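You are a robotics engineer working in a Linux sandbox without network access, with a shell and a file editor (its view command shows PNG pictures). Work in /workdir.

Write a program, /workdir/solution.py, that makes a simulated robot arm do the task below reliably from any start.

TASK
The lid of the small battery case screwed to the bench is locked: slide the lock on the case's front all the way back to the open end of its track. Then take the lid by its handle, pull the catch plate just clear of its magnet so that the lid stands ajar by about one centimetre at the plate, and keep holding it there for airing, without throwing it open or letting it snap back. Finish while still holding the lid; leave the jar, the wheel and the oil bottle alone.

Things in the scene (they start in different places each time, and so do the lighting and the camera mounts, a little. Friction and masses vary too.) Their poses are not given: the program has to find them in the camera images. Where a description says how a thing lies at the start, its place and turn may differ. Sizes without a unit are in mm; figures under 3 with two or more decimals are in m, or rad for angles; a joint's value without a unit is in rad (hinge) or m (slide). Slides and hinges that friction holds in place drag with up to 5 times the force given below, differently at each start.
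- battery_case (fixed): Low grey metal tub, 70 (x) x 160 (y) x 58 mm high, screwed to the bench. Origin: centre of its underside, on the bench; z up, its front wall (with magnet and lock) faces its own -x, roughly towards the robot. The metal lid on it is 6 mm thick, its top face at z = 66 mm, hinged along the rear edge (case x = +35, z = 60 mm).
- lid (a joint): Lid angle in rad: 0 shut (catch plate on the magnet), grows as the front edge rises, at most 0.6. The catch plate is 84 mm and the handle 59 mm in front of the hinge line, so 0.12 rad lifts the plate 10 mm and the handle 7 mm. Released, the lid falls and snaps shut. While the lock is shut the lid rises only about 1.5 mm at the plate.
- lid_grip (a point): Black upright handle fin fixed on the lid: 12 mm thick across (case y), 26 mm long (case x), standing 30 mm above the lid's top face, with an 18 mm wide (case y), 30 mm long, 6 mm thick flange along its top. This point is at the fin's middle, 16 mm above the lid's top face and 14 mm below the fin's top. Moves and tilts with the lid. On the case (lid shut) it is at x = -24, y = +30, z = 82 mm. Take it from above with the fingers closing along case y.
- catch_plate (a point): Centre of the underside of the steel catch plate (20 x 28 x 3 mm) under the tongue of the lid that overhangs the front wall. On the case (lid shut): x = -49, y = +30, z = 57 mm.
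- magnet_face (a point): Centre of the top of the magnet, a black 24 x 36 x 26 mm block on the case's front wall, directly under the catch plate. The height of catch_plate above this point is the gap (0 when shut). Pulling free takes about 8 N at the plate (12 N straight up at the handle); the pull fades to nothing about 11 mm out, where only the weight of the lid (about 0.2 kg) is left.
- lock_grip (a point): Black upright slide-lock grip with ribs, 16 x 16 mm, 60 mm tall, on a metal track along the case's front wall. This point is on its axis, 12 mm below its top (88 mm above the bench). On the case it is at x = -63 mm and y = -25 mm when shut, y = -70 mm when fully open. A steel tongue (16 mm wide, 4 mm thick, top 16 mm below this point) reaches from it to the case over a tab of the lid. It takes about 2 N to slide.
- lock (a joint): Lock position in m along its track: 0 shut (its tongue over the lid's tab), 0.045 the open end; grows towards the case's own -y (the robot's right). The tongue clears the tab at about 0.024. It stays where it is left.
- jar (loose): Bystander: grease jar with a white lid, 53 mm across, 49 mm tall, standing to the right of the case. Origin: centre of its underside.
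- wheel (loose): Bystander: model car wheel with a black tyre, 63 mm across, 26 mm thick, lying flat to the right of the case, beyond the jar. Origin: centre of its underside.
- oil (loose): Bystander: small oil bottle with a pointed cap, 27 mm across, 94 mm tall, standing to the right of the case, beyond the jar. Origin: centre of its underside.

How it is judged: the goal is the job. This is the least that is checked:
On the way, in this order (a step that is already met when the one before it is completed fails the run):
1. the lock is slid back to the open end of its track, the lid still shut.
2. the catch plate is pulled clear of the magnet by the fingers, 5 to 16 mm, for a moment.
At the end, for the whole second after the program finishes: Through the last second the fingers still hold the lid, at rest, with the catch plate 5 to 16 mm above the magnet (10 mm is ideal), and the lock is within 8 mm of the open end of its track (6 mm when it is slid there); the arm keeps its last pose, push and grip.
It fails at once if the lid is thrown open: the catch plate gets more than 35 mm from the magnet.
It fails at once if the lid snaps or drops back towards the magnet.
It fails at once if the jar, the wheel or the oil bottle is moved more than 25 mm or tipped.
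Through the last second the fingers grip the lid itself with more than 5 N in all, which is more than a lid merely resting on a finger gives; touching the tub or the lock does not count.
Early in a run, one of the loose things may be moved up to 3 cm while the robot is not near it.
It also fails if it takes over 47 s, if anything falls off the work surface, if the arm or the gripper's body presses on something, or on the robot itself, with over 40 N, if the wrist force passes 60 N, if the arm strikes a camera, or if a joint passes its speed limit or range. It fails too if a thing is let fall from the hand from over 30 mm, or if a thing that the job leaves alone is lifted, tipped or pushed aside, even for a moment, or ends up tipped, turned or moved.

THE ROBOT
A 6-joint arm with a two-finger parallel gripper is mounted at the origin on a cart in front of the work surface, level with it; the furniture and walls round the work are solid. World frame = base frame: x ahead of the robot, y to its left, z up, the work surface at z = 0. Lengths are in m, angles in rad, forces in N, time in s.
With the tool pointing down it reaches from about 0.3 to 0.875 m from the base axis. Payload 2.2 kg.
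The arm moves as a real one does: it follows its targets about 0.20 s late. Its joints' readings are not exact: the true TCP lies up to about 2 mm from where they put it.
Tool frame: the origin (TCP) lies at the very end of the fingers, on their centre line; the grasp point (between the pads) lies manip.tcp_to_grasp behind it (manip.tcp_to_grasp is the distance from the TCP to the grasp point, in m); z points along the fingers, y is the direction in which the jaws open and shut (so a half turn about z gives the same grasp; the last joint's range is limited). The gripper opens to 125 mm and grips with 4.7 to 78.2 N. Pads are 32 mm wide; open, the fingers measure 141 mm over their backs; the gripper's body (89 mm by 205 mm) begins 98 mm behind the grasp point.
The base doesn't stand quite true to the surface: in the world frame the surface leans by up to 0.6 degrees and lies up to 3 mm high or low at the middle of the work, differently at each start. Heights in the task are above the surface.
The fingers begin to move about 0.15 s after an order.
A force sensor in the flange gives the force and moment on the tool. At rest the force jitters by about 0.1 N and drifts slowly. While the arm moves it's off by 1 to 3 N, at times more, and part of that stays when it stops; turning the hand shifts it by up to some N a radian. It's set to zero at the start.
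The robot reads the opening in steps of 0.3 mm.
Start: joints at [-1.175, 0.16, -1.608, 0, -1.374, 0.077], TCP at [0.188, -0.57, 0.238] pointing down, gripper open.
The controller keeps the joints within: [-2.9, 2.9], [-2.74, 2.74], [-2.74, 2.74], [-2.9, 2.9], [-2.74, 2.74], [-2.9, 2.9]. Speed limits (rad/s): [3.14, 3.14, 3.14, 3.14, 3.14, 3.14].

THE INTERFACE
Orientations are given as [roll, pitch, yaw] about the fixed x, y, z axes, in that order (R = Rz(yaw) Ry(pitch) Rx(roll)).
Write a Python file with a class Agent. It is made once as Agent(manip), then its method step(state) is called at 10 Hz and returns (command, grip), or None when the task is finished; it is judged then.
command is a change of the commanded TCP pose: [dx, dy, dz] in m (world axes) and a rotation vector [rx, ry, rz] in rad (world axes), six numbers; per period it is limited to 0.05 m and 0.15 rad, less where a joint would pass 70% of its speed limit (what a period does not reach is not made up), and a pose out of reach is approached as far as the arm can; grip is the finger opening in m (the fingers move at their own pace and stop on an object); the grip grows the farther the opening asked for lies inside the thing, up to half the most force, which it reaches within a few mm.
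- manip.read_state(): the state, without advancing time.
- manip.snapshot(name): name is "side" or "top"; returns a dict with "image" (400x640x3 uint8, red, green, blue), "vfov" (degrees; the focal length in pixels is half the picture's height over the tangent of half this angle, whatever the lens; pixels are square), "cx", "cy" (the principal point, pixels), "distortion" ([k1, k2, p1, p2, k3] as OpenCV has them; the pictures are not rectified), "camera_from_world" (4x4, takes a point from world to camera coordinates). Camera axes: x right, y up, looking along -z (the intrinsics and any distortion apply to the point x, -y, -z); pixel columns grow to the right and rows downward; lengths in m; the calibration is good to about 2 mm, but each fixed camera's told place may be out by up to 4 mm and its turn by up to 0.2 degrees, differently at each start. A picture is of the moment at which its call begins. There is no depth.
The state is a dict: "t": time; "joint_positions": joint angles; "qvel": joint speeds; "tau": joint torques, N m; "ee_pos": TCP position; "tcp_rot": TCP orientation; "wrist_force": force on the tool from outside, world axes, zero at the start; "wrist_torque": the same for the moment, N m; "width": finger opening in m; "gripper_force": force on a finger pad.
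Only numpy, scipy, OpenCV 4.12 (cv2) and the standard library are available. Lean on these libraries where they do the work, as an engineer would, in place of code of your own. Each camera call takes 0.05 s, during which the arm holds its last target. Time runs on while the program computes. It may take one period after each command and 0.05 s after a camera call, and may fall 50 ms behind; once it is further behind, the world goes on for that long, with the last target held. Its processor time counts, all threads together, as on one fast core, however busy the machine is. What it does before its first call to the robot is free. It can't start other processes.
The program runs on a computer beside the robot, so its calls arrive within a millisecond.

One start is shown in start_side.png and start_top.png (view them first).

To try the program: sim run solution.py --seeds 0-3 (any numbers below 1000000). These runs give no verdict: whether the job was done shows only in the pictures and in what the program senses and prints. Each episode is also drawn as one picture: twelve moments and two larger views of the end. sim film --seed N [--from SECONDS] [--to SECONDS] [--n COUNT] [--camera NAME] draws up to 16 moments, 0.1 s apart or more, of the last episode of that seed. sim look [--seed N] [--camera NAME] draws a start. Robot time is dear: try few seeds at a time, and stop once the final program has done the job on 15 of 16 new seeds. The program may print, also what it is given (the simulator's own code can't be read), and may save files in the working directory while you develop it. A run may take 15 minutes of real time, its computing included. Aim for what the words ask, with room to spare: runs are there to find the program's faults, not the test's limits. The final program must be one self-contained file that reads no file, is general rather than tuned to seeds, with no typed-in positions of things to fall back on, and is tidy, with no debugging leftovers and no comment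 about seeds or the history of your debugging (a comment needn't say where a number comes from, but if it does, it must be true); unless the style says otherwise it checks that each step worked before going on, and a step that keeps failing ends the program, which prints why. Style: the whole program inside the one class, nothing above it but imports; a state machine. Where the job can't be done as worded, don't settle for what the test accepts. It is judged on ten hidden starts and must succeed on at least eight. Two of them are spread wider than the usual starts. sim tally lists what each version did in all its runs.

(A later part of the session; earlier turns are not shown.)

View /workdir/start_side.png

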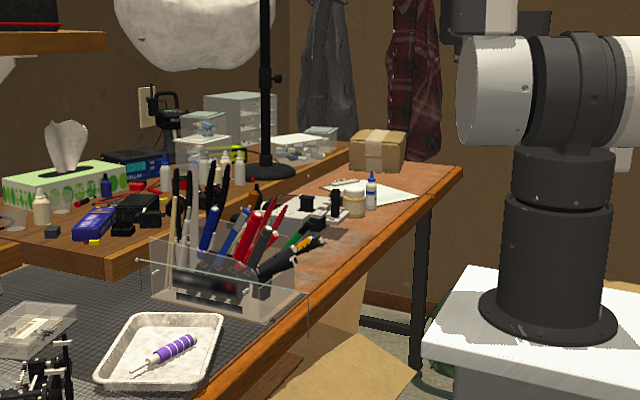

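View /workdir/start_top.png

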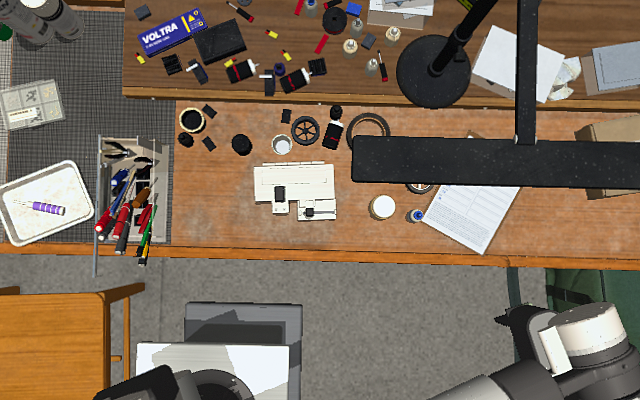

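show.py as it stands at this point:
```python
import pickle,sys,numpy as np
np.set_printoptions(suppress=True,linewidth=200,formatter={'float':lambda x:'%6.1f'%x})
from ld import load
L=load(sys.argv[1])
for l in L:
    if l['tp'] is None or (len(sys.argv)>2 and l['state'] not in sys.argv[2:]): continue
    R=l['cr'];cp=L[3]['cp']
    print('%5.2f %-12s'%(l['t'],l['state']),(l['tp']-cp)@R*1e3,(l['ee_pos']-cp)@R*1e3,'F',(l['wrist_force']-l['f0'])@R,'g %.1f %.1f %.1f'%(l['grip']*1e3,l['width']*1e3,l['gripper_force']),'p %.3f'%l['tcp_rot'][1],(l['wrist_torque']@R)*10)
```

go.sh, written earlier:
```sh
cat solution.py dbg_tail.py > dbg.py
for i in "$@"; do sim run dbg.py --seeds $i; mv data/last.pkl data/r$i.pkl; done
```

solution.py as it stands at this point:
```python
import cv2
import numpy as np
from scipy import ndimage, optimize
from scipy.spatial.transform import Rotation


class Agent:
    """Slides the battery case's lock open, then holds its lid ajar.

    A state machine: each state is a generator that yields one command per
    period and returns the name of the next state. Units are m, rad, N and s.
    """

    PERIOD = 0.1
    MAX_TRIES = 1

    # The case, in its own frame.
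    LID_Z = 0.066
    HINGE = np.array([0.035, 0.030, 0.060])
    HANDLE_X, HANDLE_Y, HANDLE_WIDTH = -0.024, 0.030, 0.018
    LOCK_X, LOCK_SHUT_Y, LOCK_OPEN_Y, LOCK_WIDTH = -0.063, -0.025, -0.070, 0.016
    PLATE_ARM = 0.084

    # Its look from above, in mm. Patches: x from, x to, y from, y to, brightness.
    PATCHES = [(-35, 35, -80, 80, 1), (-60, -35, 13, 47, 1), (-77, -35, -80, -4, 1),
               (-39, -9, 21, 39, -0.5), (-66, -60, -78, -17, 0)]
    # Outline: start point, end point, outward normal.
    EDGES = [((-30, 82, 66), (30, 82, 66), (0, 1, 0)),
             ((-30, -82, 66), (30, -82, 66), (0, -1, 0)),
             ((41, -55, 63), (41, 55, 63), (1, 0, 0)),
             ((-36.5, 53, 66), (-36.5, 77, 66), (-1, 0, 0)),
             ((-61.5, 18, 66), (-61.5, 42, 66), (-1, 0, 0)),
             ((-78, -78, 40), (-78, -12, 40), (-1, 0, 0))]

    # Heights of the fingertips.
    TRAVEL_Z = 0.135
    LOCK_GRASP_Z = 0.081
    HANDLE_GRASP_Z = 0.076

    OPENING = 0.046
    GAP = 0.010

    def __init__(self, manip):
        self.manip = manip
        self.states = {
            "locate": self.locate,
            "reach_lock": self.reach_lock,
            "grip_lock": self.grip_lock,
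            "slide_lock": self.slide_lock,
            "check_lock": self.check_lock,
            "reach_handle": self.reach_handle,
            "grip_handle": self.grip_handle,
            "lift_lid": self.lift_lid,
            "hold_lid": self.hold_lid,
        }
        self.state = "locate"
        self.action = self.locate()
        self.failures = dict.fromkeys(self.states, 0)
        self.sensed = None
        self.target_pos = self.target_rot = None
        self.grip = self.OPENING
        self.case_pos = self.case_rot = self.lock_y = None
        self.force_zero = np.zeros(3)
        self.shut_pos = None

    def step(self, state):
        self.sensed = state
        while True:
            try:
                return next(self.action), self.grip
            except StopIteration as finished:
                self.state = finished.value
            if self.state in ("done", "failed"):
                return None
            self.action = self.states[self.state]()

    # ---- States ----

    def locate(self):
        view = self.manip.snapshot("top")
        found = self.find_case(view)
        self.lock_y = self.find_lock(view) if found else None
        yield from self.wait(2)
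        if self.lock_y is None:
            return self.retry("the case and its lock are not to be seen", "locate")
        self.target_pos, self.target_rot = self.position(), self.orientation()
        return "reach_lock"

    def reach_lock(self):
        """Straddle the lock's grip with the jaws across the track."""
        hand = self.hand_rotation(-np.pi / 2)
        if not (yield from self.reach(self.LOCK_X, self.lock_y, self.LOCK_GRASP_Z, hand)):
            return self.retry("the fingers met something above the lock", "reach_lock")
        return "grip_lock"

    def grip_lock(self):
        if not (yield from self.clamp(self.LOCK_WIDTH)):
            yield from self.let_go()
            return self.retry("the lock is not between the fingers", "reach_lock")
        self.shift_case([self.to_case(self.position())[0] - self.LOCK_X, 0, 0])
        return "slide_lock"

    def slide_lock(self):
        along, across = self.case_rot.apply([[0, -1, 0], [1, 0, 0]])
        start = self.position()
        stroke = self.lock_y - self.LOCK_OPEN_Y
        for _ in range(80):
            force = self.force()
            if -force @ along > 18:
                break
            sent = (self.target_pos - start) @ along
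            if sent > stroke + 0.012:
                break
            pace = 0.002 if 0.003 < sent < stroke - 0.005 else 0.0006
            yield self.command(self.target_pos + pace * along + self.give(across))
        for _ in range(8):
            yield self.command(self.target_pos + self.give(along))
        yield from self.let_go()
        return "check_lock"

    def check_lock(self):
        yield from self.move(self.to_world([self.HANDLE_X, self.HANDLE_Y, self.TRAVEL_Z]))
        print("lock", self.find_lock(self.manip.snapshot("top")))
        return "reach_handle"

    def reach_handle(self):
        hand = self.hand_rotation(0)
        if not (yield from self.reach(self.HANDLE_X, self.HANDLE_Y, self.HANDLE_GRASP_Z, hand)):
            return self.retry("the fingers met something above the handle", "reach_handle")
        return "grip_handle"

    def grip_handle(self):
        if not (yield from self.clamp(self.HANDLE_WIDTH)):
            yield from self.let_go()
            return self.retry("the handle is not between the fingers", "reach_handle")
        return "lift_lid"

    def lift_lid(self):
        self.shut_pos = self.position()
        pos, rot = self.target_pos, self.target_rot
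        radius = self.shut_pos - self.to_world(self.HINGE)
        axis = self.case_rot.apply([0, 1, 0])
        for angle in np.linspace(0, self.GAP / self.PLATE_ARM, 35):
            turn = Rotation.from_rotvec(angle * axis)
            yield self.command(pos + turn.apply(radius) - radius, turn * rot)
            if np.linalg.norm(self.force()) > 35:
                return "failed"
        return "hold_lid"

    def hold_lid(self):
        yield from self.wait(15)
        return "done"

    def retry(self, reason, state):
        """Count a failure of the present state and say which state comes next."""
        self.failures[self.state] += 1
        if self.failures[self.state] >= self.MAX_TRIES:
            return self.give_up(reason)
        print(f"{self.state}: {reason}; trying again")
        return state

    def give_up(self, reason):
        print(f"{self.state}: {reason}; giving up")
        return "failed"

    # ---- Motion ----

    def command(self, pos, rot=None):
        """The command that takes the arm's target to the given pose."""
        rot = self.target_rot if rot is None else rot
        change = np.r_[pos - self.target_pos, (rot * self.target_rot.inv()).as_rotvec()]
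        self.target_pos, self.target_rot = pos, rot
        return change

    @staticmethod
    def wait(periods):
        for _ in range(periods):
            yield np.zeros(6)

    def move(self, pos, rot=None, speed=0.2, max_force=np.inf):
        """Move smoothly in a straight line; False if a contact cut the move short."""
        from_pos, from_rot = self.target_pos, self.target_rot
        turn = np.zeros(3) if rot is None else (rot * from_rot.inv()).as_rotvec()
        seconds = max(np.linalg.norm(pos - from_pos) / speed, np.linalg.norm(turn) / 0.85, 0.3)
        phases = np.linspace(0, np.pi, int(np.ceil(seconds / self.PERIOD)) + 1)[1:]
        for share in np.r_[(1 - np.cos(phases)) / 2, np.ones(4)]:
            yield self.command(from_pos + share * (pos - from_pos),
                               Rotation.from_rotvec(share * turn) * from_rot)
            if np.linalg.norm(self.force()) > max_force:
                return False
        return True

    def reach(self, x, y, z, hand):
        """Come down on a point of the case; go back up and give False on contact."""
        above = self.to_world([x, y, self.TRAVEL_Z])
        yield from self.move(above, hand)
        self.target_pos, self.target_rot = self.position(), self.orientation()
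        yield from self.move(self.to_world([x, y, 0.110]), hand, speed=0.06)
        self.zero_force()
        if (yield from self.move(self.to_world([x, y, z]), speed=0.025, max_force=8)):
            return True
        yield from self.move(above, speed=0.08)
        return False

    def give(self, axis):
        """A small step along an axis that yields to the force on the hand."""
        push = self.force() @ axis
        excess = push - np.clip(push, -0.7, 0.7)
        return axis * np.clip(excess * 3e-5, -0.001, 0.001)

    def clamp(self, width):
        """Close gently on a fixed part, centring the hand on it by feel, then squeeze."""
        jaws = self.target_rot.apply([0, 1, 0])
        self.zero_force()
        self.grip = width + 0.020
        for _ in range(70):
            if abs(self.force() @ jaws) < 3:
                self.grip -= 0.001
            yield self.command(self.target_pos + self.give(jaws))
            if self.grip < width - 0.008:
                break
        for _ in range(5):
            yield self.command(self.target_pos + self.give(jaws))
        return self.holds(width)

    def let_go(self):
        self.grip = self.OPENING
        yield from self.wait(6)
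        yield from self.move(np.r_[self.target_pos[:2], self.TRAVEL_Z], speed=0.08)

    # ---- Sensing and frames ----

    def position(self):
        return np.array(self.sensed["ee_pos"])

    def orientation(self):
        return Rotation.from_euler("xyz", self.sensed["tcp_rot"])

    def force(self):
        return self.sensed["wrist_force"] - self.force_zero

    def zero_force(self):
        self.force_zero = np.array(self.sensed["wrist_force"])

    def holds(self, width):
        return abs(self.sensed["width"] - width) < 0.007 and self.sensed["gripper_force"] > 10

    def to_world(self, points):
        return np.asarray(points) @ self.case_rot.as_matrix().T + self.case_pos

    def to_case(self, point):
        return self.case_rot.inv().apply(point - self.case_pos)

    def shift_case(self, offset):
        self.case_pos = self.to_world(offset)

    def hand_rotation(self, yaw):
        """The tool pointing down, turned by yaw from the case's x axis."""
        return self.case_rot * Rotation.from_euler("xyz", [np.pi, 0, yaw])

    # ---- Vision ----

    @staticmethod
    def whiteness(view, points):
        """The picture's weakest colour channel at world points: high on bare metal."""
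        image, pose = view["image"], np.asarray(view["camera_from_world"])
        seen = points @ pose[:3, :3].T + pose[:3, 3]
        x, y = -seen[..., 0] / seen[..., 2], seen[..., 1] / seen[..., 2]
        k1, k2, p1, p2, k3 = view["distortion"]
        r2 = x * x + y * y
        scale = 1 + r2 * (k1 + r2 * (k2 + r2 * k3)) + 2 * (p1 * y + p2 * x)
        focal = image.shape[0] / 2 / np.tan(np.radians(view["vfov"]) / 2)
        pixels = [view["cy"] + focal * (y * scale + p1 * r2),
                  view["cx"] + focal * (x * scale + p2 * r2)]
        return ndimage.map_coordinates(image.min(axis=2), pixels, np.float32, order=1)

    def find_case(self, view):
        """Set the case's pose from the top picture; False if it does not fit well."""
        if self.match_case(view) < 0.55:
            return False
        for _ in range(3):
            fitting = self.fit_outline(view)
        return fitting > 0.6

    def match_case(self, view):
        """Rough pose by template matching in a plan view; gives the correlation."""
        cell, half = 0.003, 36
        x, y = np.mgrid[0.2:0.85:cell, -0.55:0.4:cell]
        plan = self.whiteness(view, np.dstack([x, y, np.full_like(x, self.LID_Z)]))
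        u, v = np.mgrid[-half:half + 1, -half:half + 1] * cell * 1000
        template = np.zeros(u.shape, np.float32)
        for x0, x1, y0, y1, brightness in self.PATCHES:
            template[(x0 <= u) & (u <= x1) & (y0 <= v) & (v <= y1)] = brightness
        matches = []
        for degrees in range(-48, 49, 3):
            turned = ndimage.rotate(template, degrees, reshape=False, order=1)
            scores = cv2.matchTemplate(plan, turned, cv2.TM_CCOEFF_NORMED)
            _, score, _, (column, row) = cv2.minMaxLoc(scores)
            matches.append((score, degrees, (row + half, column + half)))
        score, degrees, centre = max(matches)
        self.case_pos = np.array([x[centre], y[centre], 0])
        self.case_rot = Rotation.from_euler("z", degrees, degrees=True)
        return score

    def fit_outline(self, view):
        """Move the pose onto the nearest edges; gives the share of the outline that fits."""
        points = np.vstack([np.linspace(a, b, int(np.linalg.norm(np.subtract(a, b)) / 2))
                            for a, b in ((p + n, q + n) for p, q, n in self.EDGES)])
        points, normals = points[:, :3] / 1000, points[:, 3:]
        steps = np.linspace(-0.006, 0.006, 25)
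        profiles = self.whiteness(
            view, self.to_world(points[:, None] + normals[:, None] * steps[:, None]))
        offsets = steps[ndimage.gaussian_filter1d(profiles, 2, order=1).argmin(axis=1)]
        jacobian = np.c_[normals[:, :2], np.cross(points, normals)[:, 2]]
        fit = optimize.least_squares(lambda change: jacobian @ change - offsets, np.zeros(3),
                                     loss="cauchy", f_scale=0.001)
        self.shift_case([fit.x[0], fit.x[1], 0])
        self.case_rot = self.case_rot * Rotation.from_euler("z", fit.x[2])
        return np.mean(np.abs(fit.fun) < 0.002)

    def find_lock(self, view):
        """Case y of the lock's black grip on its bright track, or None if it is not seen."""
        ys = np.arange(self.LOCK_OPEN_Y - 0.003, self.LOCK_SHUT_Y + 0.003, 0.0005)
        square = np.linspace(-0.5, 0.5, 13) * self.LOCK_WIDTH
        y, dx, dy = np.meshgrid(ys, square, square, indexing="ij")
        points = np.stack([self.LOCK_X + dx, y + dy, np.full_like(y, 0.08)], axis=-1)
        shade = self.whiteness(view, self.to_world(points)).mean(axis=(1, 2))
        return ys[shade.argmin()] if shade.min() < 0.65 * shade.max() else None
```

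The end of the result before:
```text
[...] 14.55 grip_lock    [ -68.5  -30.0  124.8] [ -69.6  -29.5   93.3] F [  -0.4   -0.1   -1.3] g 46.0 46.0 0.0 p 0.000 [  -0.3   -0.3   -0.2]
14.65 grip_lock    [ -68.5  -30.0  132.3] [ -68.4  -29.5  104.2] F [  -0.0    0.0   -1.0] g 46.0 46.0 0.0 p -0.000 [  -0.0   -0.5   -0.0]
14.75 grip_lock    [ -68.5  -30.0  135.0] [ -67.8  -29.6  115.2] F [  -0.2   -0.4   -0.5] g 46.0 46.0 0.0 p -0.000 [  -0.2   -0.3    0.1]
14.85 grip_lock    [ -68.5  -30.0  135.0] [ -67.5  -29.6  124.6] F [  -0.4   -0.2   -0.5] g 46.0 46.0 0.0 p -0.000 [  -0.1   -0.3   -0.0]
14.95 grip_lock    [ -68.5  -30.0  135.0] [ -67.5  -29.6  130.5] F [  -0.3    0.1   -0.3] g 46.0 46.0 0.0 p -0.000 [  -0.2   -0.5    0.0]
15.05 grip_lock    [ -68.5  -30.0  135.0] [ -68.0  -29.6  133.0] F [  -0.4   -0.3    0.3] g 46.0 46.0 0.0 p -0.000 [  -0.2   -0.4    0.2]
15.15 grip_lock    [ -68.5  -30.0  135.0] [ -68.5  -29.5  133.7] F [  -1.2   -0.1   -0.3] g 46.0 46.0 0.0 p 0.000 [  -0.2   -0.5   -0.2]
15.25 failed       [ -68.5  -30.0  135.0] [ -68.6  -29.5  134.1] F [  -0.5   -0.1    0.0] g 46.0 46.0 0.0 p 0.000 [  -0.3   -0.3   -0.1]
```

```bash
cd /workdir; python3 - <<'E'
t=open('solution.py').read()
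a=t.index("        self.grip = width + 0.020");b=t.index("        return self.holds(width)")
t=t[:a]+'''        target, start = self.target_pos, self.position()
        for self.grip in np.arange(width + 0.022, width - 0.010, -0.0015):
            yield self.command(target + jaws * ((self.position() - start) @ jaws))
        for _ in range(5):
            yield self.command(self.target_pos + self.give(jaws))
'''+t[b:]
t=t.replace("3e-5","6e-5")
open('solution.py','w').write(t)
E
bash go.sh 0; python3 show.py 0 grip_lock slide_lock grip_handle lift_lid hold_lid| cut -c1-118
```

```text
seed 0: ran (31.2 s)
  peaks (forces smoothed over 0.04 s; joint_speed as a share of its limit): {'wrist_N': 18.65, 'joint_speed': 0.4}
  printed:
    lock None
    end done 29.8
seed 0 drawn, picture: /workdir/pics/film_15_0.png
1 run
 6.05 grip_lock    [ -63.0  -30.0   81.0] [ -62.6  -29.5   81.1] F [   0.0    0.0    0.0] g 38.0 46.0 0.0 p 0.000 [  -
 6.15 grip_lock    [ -63.0  -30.0   81.0] [ -62.6  -29.5   81.0] F [   0.3    0.2   -0.3] g 36.5 46.0 0.0 p 0.000 [  -
 6.25 grip_lock    [ -63.1  -30.0   81.0] [ -62.7  -29.5   80.9] F [   0.1    0.2   -0.2] g 35.0 41.5 0.0 p 0.000 [  -
 6.35 grip_lock    [ -63.1  -30.0   81.0] [ -62.7  -29.4   80.9] F [   0.2    0.3   -0.1] g 33.5 37.6 0.0 p 0.000 [  -
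 6.45 grip_lock    [ -63.2  -30.0   81.0] [ -62.8  -29.5   80.9] F [   0.1    0.3   -0.2] g 32.0 35.6 0.0 p 0.000 [   
 6.55 grip_lock    [ -63.2  -30.0   81.0] [ -62.8  -29.4   80.9] F [   0.2    0.1   -0.1] g 30.5 34.0 0.0 p 0.000 [  -
 6.65 grip_lock    [ -63.3  -30.0   81.0] [ -62.9  -29.5   80.8] F [   0.2    0.2   -0.2] g 29.0 32.7 0.0 p 0.000 [  -
 6.75 grip_lock    [ -63.4  -30.0   81.0] [ -62.9  -29.4   80.7] F [   0.3    0.6    0.1] g 27.5 31.1 0.0 p 0.000 [  -
 6.85 grip_lock    [ -63.5  -30.0   81.0] [ -63.0  -29.4   80.7] F [   0.3    0.4   -0.1] g 26.0 29.5 0.0 p 0.000 [  -
 6.95 grip_lock    [ -63.6  -30.0   81.0] [ -63.1  -29.4   80.6] F [  -0.2    0.6    0.1] g 24.5 28.2 0.0 p 0.000 [   
 7.05 grip_lock    [ -63.7  -30.0   81.0] [ -63.3  -29.4   80.5] F [  -0.1    0.2   -0.1] g 23.0 26.6 0.0 p 0.000 [  -
 7.15 grip_lock    [ -63.9  -30.0   81.0] [ -63.5  -29.4   80.5] F [  -0.9    0.4   -0.1] g 21.5 24.9 0.2 p 0.000 [  -
 7.25 grip_lock    [ -64.6  -30.0   81.0] [ -64.2  -29.4   80.5] F [  -2.1   -0.1    0.6] g 20.0 23.7 0.8 p 0.000 [  -
 7.35 grip_lock    [ -65.3  -30.0   81.0] [ -64.9  -29.4   80.5] F [  -3.2   -0.2    2.0] g 18.5 22.0 1.6 p 0.000 [  -
 7.45 grip_lock    [ -66.0  -30.0   81.0] [ -65.6  -29.4   80.4] F [  -4.3   -0.7    2.2] g 17.0 20.7 2.1 p 0.000 [  -
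 7.55 grip_lock    [ -66.7  -30.0   81.0] [ -66.3  -29.4   80.5] F [  -4.8   -0.4    2.5] g 15.5 19.1 2.5 p 0.000 [  -
 7.65 grip_lock    [ -67.4  -30.0   81.0] [ -67.0  -29.4   80.4] F [  -5.2   -0.6    2.6] g 14.0 17.8 2.7 p -0.000 [  
 7.75 grip_lock    [ -68.1  -30.0   81.0] [ -67.7  -29.4   80.5] F [  -5.7   -0.4    2.8] g 12.5 16.2 2.9 p -0.000 [  
 7.85 grip_lock    [ -68.3  -30.0   81.0] [ -67.9  -29.4   80.5] F [  -3.4   -0.8    0.5] g 11.0 15.9 39.1 p -0.000 [ 
 7.95 grip_lock    [ -68.4  -30.0   81.0] [ -68.0  -29.4   80.5] F [  -1.6   -1.0   -1.6] g 9.5 15.9 39.1 p -0.000 [  
 8.05 grip_lock    [ -68.5  -30.0   81.0] [ -68.0  -29.4   80.5] F [  -0.7   -1.0   -3.4] g 8.0 15.9 39.1 p -0.000 [  
 8.15 grip_lock    [ -68.5  -30.0   81.0] [ -68.1  -29.4   80.5] F [  -0.4   -1.4   -4.1] g 6.5 15.9 39.1 p -0.000 [  
 8.25 grip_lock    [ -68.5  -30.0   81.0] [ -68.1  -29.4   80.5] F [  -0.1   -2.0   -4.9] g 6.5 15.9 39.1 p -0.000 [  
 8.35 grip_lock    [ -68.5  -30.0   81.0] [ -68.1  -29.4   80.5] F [  -0.1   -2.3   -5.6] g 6.5 15.9 39.1 p -0.000 [  
 8.45 grip_lock    [ -68.5  -30.0   81.0] [ -68.1  -29.3   80.5] F [   0.1   -2.2   -6.2] g 6.5 15.9 39.1 p -0.000 [  
 8.55 grip_lock    [ -68.5  -30.0   81.0] [ -68.1  -29.3   80.5] F [  -0.0   -2.5   -7.1] g 6.5 15.9 39.1 p -0.000 [  
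 8.65 grip_lock    [ -68.5  -30.0   81.0] [ -68.1  -29.3   80.5] F [   0.3   -2.8   -7.5] g 6.5 15.9 39.1 p -0.000 [  
 8.75 slide_lock   [ -68.5  -30.6   81.0] [ -68.1  -29.3   80.5] F [   0.2   -2.7   -7.8] g 6.5 15.9 39.1 p -0.000 [  
 8.85 slide_lock   [ -68.5  -31.2   81.0] [ -68.1  -29.4   80.5] F [   0.3   -2.3   -7.9] g 6.5 15.9 39.1 p 0.000 [  -
 8.95 slide_lock   [ -68.5  -31.8   81.0] [ -68.1  -29.4   80.5] F [  -0.0   -1.5   -7.4] g 6.5 15.9 39.1 p 0.001 [  -
 9.05 slide_lock   [ -68.5  -32.4   81.0] [ -68.1  -29.5   80.5] F [   0.4   -0.5   -7.5] g 6.5 15.9 39.1 p 0.001 [  -
 9.15 slide_lock   [ -68.5  -34.4   81.0] [ -68.1  -29.5   80.5] F [   0.9    1.5   -7.3] g 6.5 15.9 39.1 p 0.002 [   
 9.25 slide_lock   [ -68.4  -36.4   81.0] [ -68.1  -29.6   80.5] F [   1.2    4.0   -6.8] g 6.5 15.9 39.1 p 0.003 [   
 9.35 slide_lock   [ -68.3  -38.4   81.0] [ -68.2  -29.8   80.5] F [   2.0    7.9   -8.0] g 6.5 15.9 39.1 p 0.005 [  1
 9.45 slide_lock   [ -68.3  -40.4   81.0] [ -68.1  -31.4   80.5] F [   1.0    7.5   -8.0] g 6.5 15.9 39.1 p 0.005 [  1
 9.55 slide_lock   [ -68.3  -42.4   81.0] [ -68.1  -33.2   80.5] F [   1.2    7.4   -8.3] g 6.5 15.9 39.1 p 0.005 [  1
 9.65 slide_lock   [ -68.3  -44.4   81.0] [ -68.1  -35.2   80.5] F [   1.0    6.6   -7.7] g 6.5 15.9 39.1 p 0.005 [  1
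 9.75 slide_lock   [ -68.3  -46.4   81.0] [ -68.1  -37.2   80.5] F [   0.9    6.6   -8.1] g 6.5 15.9 39.1 p 0.005 [  1
 9.85 slide_lock   [ -68.2  -48.4   81.0] [ -68.1  -39.1   80.5] F [   1.5    7.5   -7.3] g 6.5 15.9 39.1 p 0.005 [  1
 9.95 slide_lock   [ -68.2  -50.4   81.0] [ -68.1  -41.1   80.5] F [   1.1    7.2   -7.4] g 6.5 15.9 39.1 p 0.005 [  1
10.05 slide_lock   [ -68.2  -52.4   81.0] [ -68.1  -43.1   80.5] F [   0.5    8.0   -8.2] g 6.5 15.9 39.1 p 0.005 [  1
10.15 slide_lock   [ -68.1  -54.4   81.0] [ -68.1  -45.1   80.5] F [   1.7    8.5   -7.9] g 6.5 15.9 39.1 p 0.005 [  1
10.25 slide_lock   [ -68.1  -56.4   81.0] [ -68.1  -47.1   80.4] F [   1.0    7.7   -8.1] g 6.5 15.9 39.1 p 0.005 [  1
10.35 slide_lock   [ -68.1  -58.4   81.0] [ -68.1  -49.1   80.4] F [   1.4    7.1   -8.3] g 6.5 15.9 39.1 p 0.006 [  1
10.45 slide_lock   [ -68.0  -60.4   81.0] [ -68.1  -51.1   80.4] F [   1.3    8.4   -8.7] g 6.5 15.9 39.1 p 0.006 [  1
10.55 slide_lock   [ -68.0  -62.4   81.0] [ -68.1  -53.1   80.4] F [   1.4    8.1   -8.2] g 6.5 15.9 39.1 p 0.006 [  1
10.65 slide_lock   [ -67.9  -64.4   81.0] [ -68.1  -55.0   80.4] F [   2.0    7.5   -7.9] g 6.5 15.9 39.1 p 0.006 [  1
10.75 slide_lock   [ -67.9  -65.0   81.0] [ -68.1  -57.0   80.4] F [   1.1    7.6   -7.9] g 6.5 15.9 39.1 p 0.006 [  1
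10.85 slide_lock   [ -67.9  -65.6   81.0] [ -68.1  -59.0   80.4] F [   1.1    7.7   -8.0] g 6.5 15.9 39.1 p 0.006 [  1
10.95 slide_lock   [ -67.8  -66.2   81.0] [ -68.1  -60.4   80.4] F [   1.6    7.8   -8.6] g 6.5 15.9 39.1 p 0.006 [  1
11.05 slide_lock   [ -67.8  -66.8   81.0] [ -68.1  -61.3   80.4] F [   1.8    7.9   -8.7] g 6.5 15.9 39.1 p 0.006 [  1
11.15 slide_lock   [ -67.7  -67.4   81.0] [ -68.1  -62.0   80.4] F [   0.9    7.6   -9.1] g 6.5 15.9 39.1 p 0.006 [  1
11.25 slide_lock   [ -67.7  -68.0   81.0] [ -68.1  -62.7   80.4] F [   0.8    7.5   -8.9] g 6.5 15.9 39.1 p 0.006 [  1
11.35 slide_lock   [ -67.7  -68.6   81.0] [ -68.1  -63.3   80.4] F [   0.3    7.6   -9.0] g 6.5 15.9 39.1 p 0.006 [  1
11.45 slide_lock   [ -67.7  -69.2   81.0] [ -68.1  -63.9   80.4] F [   0.5    7.6   -9.0] g 6.5 15.9 39.1 p 0.006 [  1
11.55 slide_lock   [ -67.7  -69.8   81.0] [ -68.1  -64.5   80.4] F [   0.9    8.0   -8.7] g 6.5 15.9 39.1 p 0.006 [  1
11.65 slide_lock   [ -67.7  -70.4   81.0] [ -68.1  -65.1   80.3] F [   0.9    8.0   -8.3] g 6.5 15.9 39.1 p 0.006 [  1
11.75 slide_lock   [ -67.7  -71.0   81.0] [ -68.1  -65.7   80.3] F [   1.3    7.3   -8.4] g 6.5 15.9 39.1 p 0.006 [  1
11.85 slide_lock   [ -67.6  -71.6   81.0] [ -68.1  -66.3   80.3] F [   1.3    7.5   -8.5] g 6.5 15.9 39.1 p 0.006 [  1
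11.95 slide_lock   [ -67.5  -72.2   81.0] [ -68.1  -66.9   80.4] F [   2.2    7.7   -8.9] g 6.5 15.9 39.1 p 0.006 [  1
12.05 slide_lock   [ -67.5  -72.8   81.0] [ -68.1  -67.5   80.3] F [   1.4    7.6   -9.0] g 6.5 15.9 39.1 p 0.006 [  1
12.15 slide_lock   [ -67.4  -73.4   81.0] [ -68.1  -68.1   80.3] F [   1.9    7.6   -8.5] g 6.5 15.9 39.1 p 0.006 [  1
12.25 slide_lock   [ -67.4  -74.0   81.0] [ -68.1  -68.7   80.3] F [   1.2    8.1   -8.2] g 6.5 15.9 39.1 p 0.006 [  1
12.35 slide_lock   [ -67.4  -74.6   81.0] [ -68.1  -69.3   80.3] F [   0.8    8.3   -7.9] g 6.5 15.9 39.1 p 0.006 [  1
12.45 slide_lock   [ -67.4  -75.2   81.0] [ -68.1  -69.9   80.3] F [   0.3    8.0   -7.7] g 6.5 15.9 39.1 p 0.006 [  1
12.55 slide_lock   [ -67.4  -75.8   81.0] [ -68.1  -70.5   80.3] F [   1.0    8.2   -7.4] g 6.5 15.9 39.1 p 0.006 [  1
12.65 slide_lock   [ -67.4  -76.4   81.0] [ -68.1  -70.7   80.3] F [   1.0    9.6   -6.9] g 6.5 15.9 39.1 p 0.007 [  2
12.75 slide_lock   [ -67.4  -77.0   81.0] [ -68.1  -70.7   80.3] F [   0.5   10.9   -6.0] g 6.5 15.9 39.1 p 0.008 [  2
12.85 slide_lock   [ -67.4  -77.6   81.0] [ -68.0  -70.8   80.3] F [   0.5   12.3   -5.4] g 6.5 15.9 39.1 p 0.009 [  2
12.95 slide_lock   [ -67.4  -78.2   81.0] [ -68.0  -70.8   80.3] F [   0.3   13.3   -4.7] g 6.5 15.9 39.1 p 0.010 [  3
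13.05 slide_lock   [ -67.4  -78.8   81.0] [ -68.0  -70.9   80.3] F [   0.4   14.5   -3.9] g 6.5 15.9 39.1 p 0.011 [  3
13.15 slide_lock   [ -67.4  -79.4   81.0] [ -68.1  -71.0   80.3] F [   0.4   15.8   -3.2] g 6.5 15.9 39.1 p 0.012 [  3
13.25 slide_lock   [ -67.4  -80.0   81.0] [ -68.0  -71.0   80.3] F [   0.1   17.0   -2.7] g 6.5 15.9 39.1 p 0.013 [  4
13.35 slide_lock   [ -67.4  -79.0   81.0] [ -68.0  -71.1   80.3] F [  -0.1   18.0   -2.1] g 6.5 15.9 39.1 p 0.014 [  4
13.45 slide_lock   [ -67.4  -78.0   81.0] [ -68.0  -71.1   80.3] F [  -0.6   19.3   -1.6] g 6.5 15.9 39.1 p 0.014 [  4
13.55 slide_lock   [ -67.4  -77.0   81.0] [ -68.0  -71.1   80.3] F [  -0.5   19.2   -1.9] g 6.5 15.9 39.1 p 0.014 [  4
13.65 slide_lock   [ -67.4  -76.0   81.0] [ -68.0  -71.1   80.3] F [  -0.6   19.1   -2.1] g 6.5 15.9 39.1 p 0.014 [  4
13.75 slide_lock   [ -67.4  -75.0   81.0] [ -68.0  -71.1   80.3] F [  -0.8   17.2   -2.3] g 6.5 15.9 39.1 p 0.014 [  4
13.85 slide_lock   [ -67.4  -74.2   81.0] [ -68.0  -71.0   80.3] F [  -1.3   14.4   -3.2] g 6.5 15.9 39.1 p 0.013 [  3
13.95 slide_lock   [ -67.4  -73.5   81.0] [ -68.0  -70.9   80.3] F [  -2.0   12.5   -5.9] g 6.5 15.9 39.1 p 0.011 [  2
14.05 slide_lock   [ -67.4  -72.9   81.0] [ -68.0  -70.8   80.3] F [  -1.7   10.8   -6.8] g 6.5 15.9 39.1 p 0.010 [  2
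14.15 slide_lock   [ -67.4  -72.9   81.0] [ -68.0  -70.7   80.3] F [  -1.4    9.2   -7.7] g 46.0 15.9 39.1 p 0.008 [  
14.25 slide_lock   [ -67.4  -72.9   81.0] [ -68.0  -70.7   80.3] F [  -1.1    7.5   -8.3] g 46.0 15.9 39.1 p 0.007 [  
14.35 slide_lock   [ -67.4  -72.9   81.0] [ -66.7  -73.3   81.7] F [   0.2    0.8   -0.8] g 46.0 21.7 0.0 p 0.001 [   
14.45 slide_lock   [ -67.4  -72.9   81.0] [ -66.2  -73.9   82.3] F [  -1.0    0.5   -0.7] g 46.0 41.5 0.0 p -0.001 [  
14.55 slide_lock   [ -67.4  -72.9   81.0] [ -65.8  -73.8   82.5] F [  -0.3   -0.2    0.2] g 46.0 45.4 0.0 p -0.001 [  
14.65 slide_lock   [ -67.4  -72.9   81.0] [ -66.4  -73.4   81.9] F [  -0.5   -0.4   -1.1] g 46.0 46.0 0.0 p -0.001 [  
14.75 slide_lock   [ -67.4  -72.9   83.7] [ -66.6  -72.9   81.7] F [  -0.3   -0.1   -0.6] g 46.0 46.0 0.0 p -0.001 [  
14.85 slide_lock   [ -67.4  -72.9   91.2] [ -66.8  -72.6   81.4] F [  -0.2   -0.2   -0.6] g 46.0 46.0 0.0 p -0.000 [  
14.95 slide_lock   [ -67.4  -72.9  102.0] [ -66.7  -72.5   82.0] F [   0.4   -0.2   -1.2] g 46.0 46.0 0.0 p -0.000 [  
15.05 slide_lock   [ -67.4  -72.9  114.0] [ -69.0  -72.0   85.0] F [  -0.9   -0.7   -0.6] g 46.0 46.0 0.0 p 0.001 [  -
15.15 slide_lock   [ -67.4  -72.9  124.8] [ -68.4  -72.1   93.1] F [  -1.4    0.2   -1.2] g 46.0 46.0 0.0 p 0.000 [  -
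15.25 slide_lock   [ -67.4  -72.9  132.3] [ -67.1  -72.3  104.2] F [   0.2    0.4   -0.8] g 46.0 46.0 0.0 p 0.000 [  -
15.35 slide_lock   [ -67.4  -72.9  135.0] [ -66.6  -72.4  115.2] F [   0.1   -0.5   -1.3] g 46.0 46.0 0.0 p -0.000 [  
15.45 slide_lock   [ -67.4  -72.9  135.0] [ -66.3  -72.4  124.6] F [   0.1    0.8    0.3] g 46.0 46.0 0.0 p -0.000 [  
15.55 slide_lock   [ -67.4  -72.9  135.0] [ -66.3  -72.4  130.5] F [  -0.3   -1.0   -0.6] g 46.0 46.0 0.0 p -0.000 [  
15.65 slide_lock   [ -67.4  -72.9  135.0] [ -66.8  -72.3  133.0] F [   1.3   -0.3   -0.7] g 46.0 46.0 0.0 p -0.000 [  
15.75 slide_lock   [ -67.4  -72.9  135.0] [ -67.3  -72.2  133.7] F [   1.2    0.3   -0.8] g 46.0 46.0 0.0 p 0.000 [  -
22.00 grip_handle  [ -29.1   30.0   76.0] [ -29.0   29.9   76.2] F [   0.0    0.0    0.0] g 40.0 46.0 0.0 p -0.000 [  
22.10 grip_handle  [ -29.1   30.0   76.0] [ -29.0   29.9   76.1] F [   0.0   -0.1    0.1] g 38.5 46.0 0.0 p -0.000 [  
22.20 grip_handle  [ -29.1   30.0   76.0] [ -29.0   29.9   76.1] F [   0.2   -0.0   -0.2] g 37.0 42.4 0.0 p -0.000 [  
22.30 grip_handle  [ -29.1   30.0   76.0] [ -29.0   29.9   76.0] F [   0.0    0.1   -0.2] g 35.5 39.2 0.0 p -0.000 [  
22.40 grip_handle  [ -29.1   30.0   76.0] [ -29.0   29.9   76.0] F [   0.0    0.1   -0.2] g 34.0 37.6 0.0 p -0.000 [  
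22.50 grip_handle  [ -29.1   30.0   76.0] [ -29.0   29.9   76.0] F [   0.2    0.1   -0.3] g 32.5 36.0 0.0 p -0.000 [  
22.60 grip_handle  [ -29.1   30.0   76.0] [ -29.1   29.9   76.0] F [   0.1    0.1   -0.2] g 31.0 34.7 0.0 p -0.000 [  
22.70 grip_handle  [ -29.1   30.0   76.0] [ -29.0   29.9   76.0] F [   0.1    0.1   -0.3] g 29.5 33.0 0.0 p -0.000 [  
22.80 grip_handle  [ -29.1   30.1   76.0] [ -29.1   30.0   76.0] F [   0.2    0.3   -0.2] g 28.0 31.8 0.0 p -0.000 [  
22.90 grip_handle  [ -29.1   30.1   76.0] [ -29.1   30.0   76.0] F [   0.2    0.2   -0.1] g 26.5 30.1 0.0 p -0.000 [  
23.00 grip_handle  [ -29.1   30.1   76.0] [ -29.1   30.0   76.0] F [   0.2    0.1   -0.0] g 25.0 28.5 0.0 p -0.000 [  
23.10 grip_handle  [ -29.1   30.1   76.0] [ -29.1   30.0   76.0] F [   0.1    0.2   -0.0] g 23.5 27.2 0.0 p -0.000 [  
23.20 grip_handle  [ -29.1   30.1   76.0] [ -29.1   30.0   76.0] F [   0.0    0.1    0.0] g 22.0 25.6 0.0 p -0.000 [  
23.30 grip_handle  [ -29.1   30.1   76.0] [ -29.1   30.0   76.0] F [   0.2    0.2   -0.0] g 20.5 24.0 0.0 p -0.000 [  
23.40 grip_handle  [ -29.1   30.1   76.0] [ -29.1   30.0   76.0] F [   0.1    0.1    0.0] g 19.0 22.7 0.0 p -0.000 [  
23.50 grip_handle  [ -29.1   30.1   76.0] [ -29.1   30.0   76.0] F [   0.2    0.1   -0.1] g 17.5 21.1 0.0 p -0.000 [  
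23.60 grip_handle  [ -29.1   29.6   76.0] [ -29.1   29.6   76.0] F [   0.8   -2.7   -0.6] g 16.0 19.8 0.9 p -0.000 [  
23.70 grip_handle  [ -29.1   29.0   76.0] [ -29.0   28.9   76.0] F [  -0.2   -5.8   -0.8] g 14.5 18.1 2.8 p -0.000 [ -
23.80 grip_handle  [ -29.1   28.9   76.0] [ -29.1   28.8   76.0] F [   0.3   -5.3   -1.3] g 13.0 17.8 39.1 p -0.000 [ 
23.90 grip_handle  [ -29.1   28.9   76.0] [ -29.0   28.8   76.0] F [   0.2   -3.9   -1.1] g 11.5 17.8 39.1 p -0.000 [ 
24.00 grip_handle  [ -29.1   28.9   76.0] [ -29.1   28.8   76.0] F [  -0.0   -4.0   -1.1] g 10.0 17.8 39.1 p -0.000 [ 
24.10 grip_handle  [ -29.1   28.9   76.0] [ -29.1   28.8   76.0] F [   0.3   -4.0   -1.0] g 8.5 17.8 39.1 p -0.000 [  
24.20 grip_handle  [ -29.1   28.7   76.0] [ -29.1   28.8   76.0] F [   0.5   -4.0   -0.8] g 8.5 17.8 39.1 p -0.000 [  
24.30 grip_handle  [ -29.1   28.5   76.0] [ -29.1   28.8   76.0] F [   0.5   -4.2   -0.8] g 8.5 17.8 39.1 p -0.000 [  
24.40 grip_handle  [ -29.1   28.3   76.0] [ -29.1   28.8   76.0] F [   0.4   -4.0   -0.7] g 8.5 17.8 39.1 p -0.000 [  
24.50 grip_handle  [ -29.1   28.1   76.0] [ -29.1   28.8   76.0] F [   0.2   -3.5   -0.5] g 8.5 17.8 39.1 p -0.000 [  
24.60 grip_handle  [ -29.1   28.0   76.0] [ -29.1   28.8   76.0] F [   0.2   -2.4    0.4] g 8.5 17.8 39.1 p -0.000 [  
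24.70 lift_lid     [ -29.1   28.0   76.0] [ -29.1   28.8   76.0] F [  -0.2   -1.6    0.6] g 8.5 17.5 39.1 p -0.000 [  
24.90 lift_lid     [ -29.0   28.0   76.2] [ -29.1   28.8   76.0] F [  -0.2   -0.4    1.2] g 8.5 17.5 39.1 p -0.000 [  
25.00 lift_lid     [ -29.0   28.0   76.4] [ -29.1   28.8   76.0] F [  -0.6    0.1    2.0] g 8.5 17.5 39.1 p -0.000 [  
25.10 lift_lid     [ -28.9   28.0   76.6] [ -29.1   28.8   75.9] F [  -1.5    0.7    5.6] g 8.5 17.5 39.1 p 0.001 [   
25.20 lift_lid     [ -28.9   28.0   76.8] [ -29.1   28.8   75.9] F [  -1.5    1.3    4.8] g 8.5 17.5 39.1 p 0.004 [   
25.30 lift_lid     [ -28.8   28.0   77.0] [ -29.2   28.8   76.0] F [  -1.7    1.5    4.2] g 8.5 17.5 39.1 p 0.007 [   
25.40 lift_lid     [ -28.7   28.0   77.2] [ -29.3   28.8   76.0] F [  -1.3    1.7    2.8] g 8.5 17.5 39.1 p 0.011 [   
25.50 lift_lid     [ -28.7   28.0   77.4] [ -29.4   28.8   76.0] F [  -1.5    2.6    1.2] g 8.5 17.5 39.1 p 0.015 [   
25.60 lift_lid     [ -28.6   28.0   77.6] [ -29.4   28.8   76.1] F [  -1.3    2.5   -0.8] g 8.5 17.5 39.1 p 0.019 [   
25.70 lift_lid     [ -28.6   28.0   77.9] [ -29.4   28.8   76.2] F [  -1.4    3.0   -1.6] g 8.5 17.5 39.1 p 0.022 [   
25.80 lift_lid     [ -28.5   28.0   78.1] [ -29.3   28.7   76.5] F [  -1.4    3.6   -2.9] g 8.5 17.5 39.1 p 0.026 [   
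25.90 lift_lid     [ -28.4   28.0   78.3] [ -29.2   28.7   76.9] F [  -1.3    4.3   -3.2] g 8.5 17.5 39.1 p 0.029 [  1
26.00 lift_lid     [ -28.4   28.0   78.5] [ -29.1   28.7   77.3] F [  -0.9    4.5   -3.5] g 8.5 17.5 39.1 p 0.033 [  1
26.10 lift_lid     [ -28.3   28.0   78.7] [ -29.0   28.7   77.5] F [  -0.7    4.7   -3.7] g 8.5 17.5 39.1 p 0.036 [  1
26.20 lift_lid     [ -28.2   28.0   78.9] [ -28.9   28.7   77.8] F [  -1.3    4.7   -3.7] g 8.5 17.5 39.1 p 0.040 [  1
26.30 lift_lid     [ -28.2   28.0   79.1] [ -28.9   28.7   78.0] F [  -1.0    5.2   -4.6] g 8.5 17.5 39.1 p 0.043 [  1
26.40 lift_lid     [ -28.1   28.0   79.3] [ -28.8   28.7   78.2] F [  -1.8    5.2   -3.6] g 8.5 17.5 39.1 p 0.047 [  1
26.50 lift_lid     [ -28.0   28.0   79.5] [ -28.8   28.7   78.4] F [  -1.9    5.1   -3.4] g 8.5 17.5 39.1 p 0.050 [  1
26.60 lift_lid     [ -28.0   28.0   79.7] [ -28.7   28.7   78.7] F [  -1.9    4.8   -3.7] g 8.5 17.5 39.1 p 0.054 [  1
26.70 lift_lid     [ -27.9   28.0   79.9] [ -28.7   28.7   78.9] F [  -2.0    5.4   -3.3] g 8.5 17.5 39.1 p 0.058 [  1
26.80 lift_lid     [ -27.8   28.0   80.1] [ -28.5   28.7   79.1] F [  -1.5    4.6   -3.4] g 8.5 17.5 39.1 p 0.061 [  1
26.90 lift_lid     [ -27.8   28.0   80.3] [ -28.5   28.7   79.3] F [  -2.2    4.7   -2.9] g 8.5 17.5 39.1 p 0.065 [  1
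27.00 lift_lid     [ -27.7   28.0   80.5] [ -28.4   28.7   79.6] F [  -2.3    5.4   -2.6] g 8.5 17.5 39.1 p 0.068 [  1
27.10 lift_lid     [ -27.6   28.0   80.7] [ -28.4   28.7   79.8] F [  -1.1    5.5   -3.1] g 8.5 17.5 39.1 p 0.072 [  1
27.20 lift_lid     [ -27.5   28.0   80.9] [ -28.4   28.7   80.0] F [  -1.9    5.5   -2.4] g 8.5 17.5 39.1 p 0.075 [  1
27.30 lift_lid     [ -27.5   28.0   81.1] [ -28.2   28.7   80.2] F [  -1.0    5.6   -3.1] g 8.5 17.5 39.1 p 0.079 [  1
27.40 lift_lid     [ -27.4   28.0   81.3] [ -28.2   28.7   80.4] F [  -1.2    5.8   -2.2] g 8.5 17.5 39.1 p 0.082 [  1
27.50 lift_lid     [ -27.3   28.0   81.5] [ -28.1   28.7   80.7] F [  -1.3    6.1   -1.8] g 8.5 17.5 39.1 p 0.086 [  1
27.60 lift_lid     [ -27.2   28.0   81.7] [ -28.1   28.7   80.9] F [  -1.9    6.1   -1.2] g 8.5 17.5 39.1 p 0.089 [  1
27.70 lift_lid     [ -27.2   28.0   81.9] [ -28.0   28.7   81.1] F [  -1.9    5.8   -1.7] g 8.5 17.5 39.1 p 0.093 [  1
27.80 lift_lid     [ -27.1   28.0   82.1] [ -27.9   28.7   81.3] F [  -2.3    5.8   -0.8] g 8.5 17.5 39.1 p 0.097 [  1
27.90 lift_lid     [ -27.0   28.0   82.3] [ -27.8   28.7   81.5] F [  -2.4    5.8   -1.4] g 8.5 17.5 39.1 p 0.100 [  1
28.00 lift_lid     [ -26.9   28.0   82.5] [ -27.8   28.7   81.7] F [  -2.8    5.9   -0.4] g 8.5 17.5 39.1 p 0.104 [  1
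28.10 lift_lid     [ -26.9   28.0   82.7] [ -27.7   28.7   82.0] F [  -2.2    5.8   -0.3] g 8.5 17.5 39.1 p 0.107 [  1
28.20 lift_lid     [ -26.8   28.0   82.9] [ -27.6   28.7   82.2] F [  -3.0    6.0   -0.9] g 8.5 17.5 39.1 p 0.111 [  1
28.30 hold_lid     [ -26.8   28.0   82.9] [ -27.6   28.7   82.4] F [  -2.7    6.3   -0.2] g 8.5 17.5 39.1 p 0.114 [  1
28.40 hold_lid     [ -26.8   28.0   82.9] [ -27.5   28.7   82.6] F [  -2.2    6.0    0.3] g 8.5 17.5 39.1 p 0.118 [  1
28.50 hold_lid     [ -26.8   28.0   82.9] [ -27.4   28.7   82.7] F [  -2.3    5.8    0.5] g 8.5 17.5 39.1 p 0.120 [  1
28.60 hold_lid     [ -26.8   28.0   82.9] [ -27.4   28.7   82.8] F [  -1.8    6.0    0.1] g 8.5 17.5 39.1 p 0.121 [  1
28.70 hold_lid     [ -26.8   28.0   82.9] [ -27.4   28.7   82.8] F [  -1.8    6.0    0.0] g 8.5 17.5 39.1 p 0.121 [  1
28.80 hold_lid     [ -26.8   28.0   82.9] [ -27.4   28.7   82.8] F [  -1.9    6.2    0.3] g 8.5 17.5 39.1 p 0.121 [  1
28.90 hold_lid     [ -26.8   28.0   82.9] [ -27.4   28.7   82.9] F [  -2.1    6.0    0.5] g 8.5 17.5 39.1 p 0.121 [  1
29.00 hold_lid     [ -26.8   28.0   82.9] [ -27.4   28.7   82.9] F [  -1.8    6.0    0.3] g 8.5 17.5 39.1 p 0.121 [  1
29.10 hold_lid     [ -26.8   28.0   82.9] [ -27.4   28.7   82.9] F [  -2.0    5.8    0.3] g 8.5 17.5 39.1 p 0.121 [  1
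29.20 hold_lid     [ -26.8   28.0   82.9] [ -27.4   28.7   82.9] F [  -2.0    5.5    0.4] g 8.5 17.5 39.1 p 0.121 [  1
29.30 hold_lid     [ -26.8   28.0   82.9] [ -27.4   28.7   82.9] F [  -2.0    5.8    0.0] g 8.5 17.5 39.1 p 0.121 [  1
29.40 hold_lid     [ -26.8   28.0   82.9] [ -27.4   28.7   82.9] F [  -2.2    5.7    0.1] g 8.5 17.5 39.1 p 0.121 [  1
29.50 hold_lid     [ -26.8   28.0   82.9] [ -27.4   28.7   82.9] F [  -2.3    6.0    0.0] g 8.5 17.5 39.1 p 0.121 [  1
29.60 hold_lid     [ -26.8   28.0   82.9] [ -27.4   28.7   82.9] F [  -2.3    5.7   -0.2] g 8.5 17.5 39.1 p 0.121 [  1
29.70 hold_lid     [ -26.8   28.0   82.9] [ -27.4   28.7   82.9] F [  -1.9    5.7   -0.4] g 8.5 17.5 39.1 p 0.121 [  1
```

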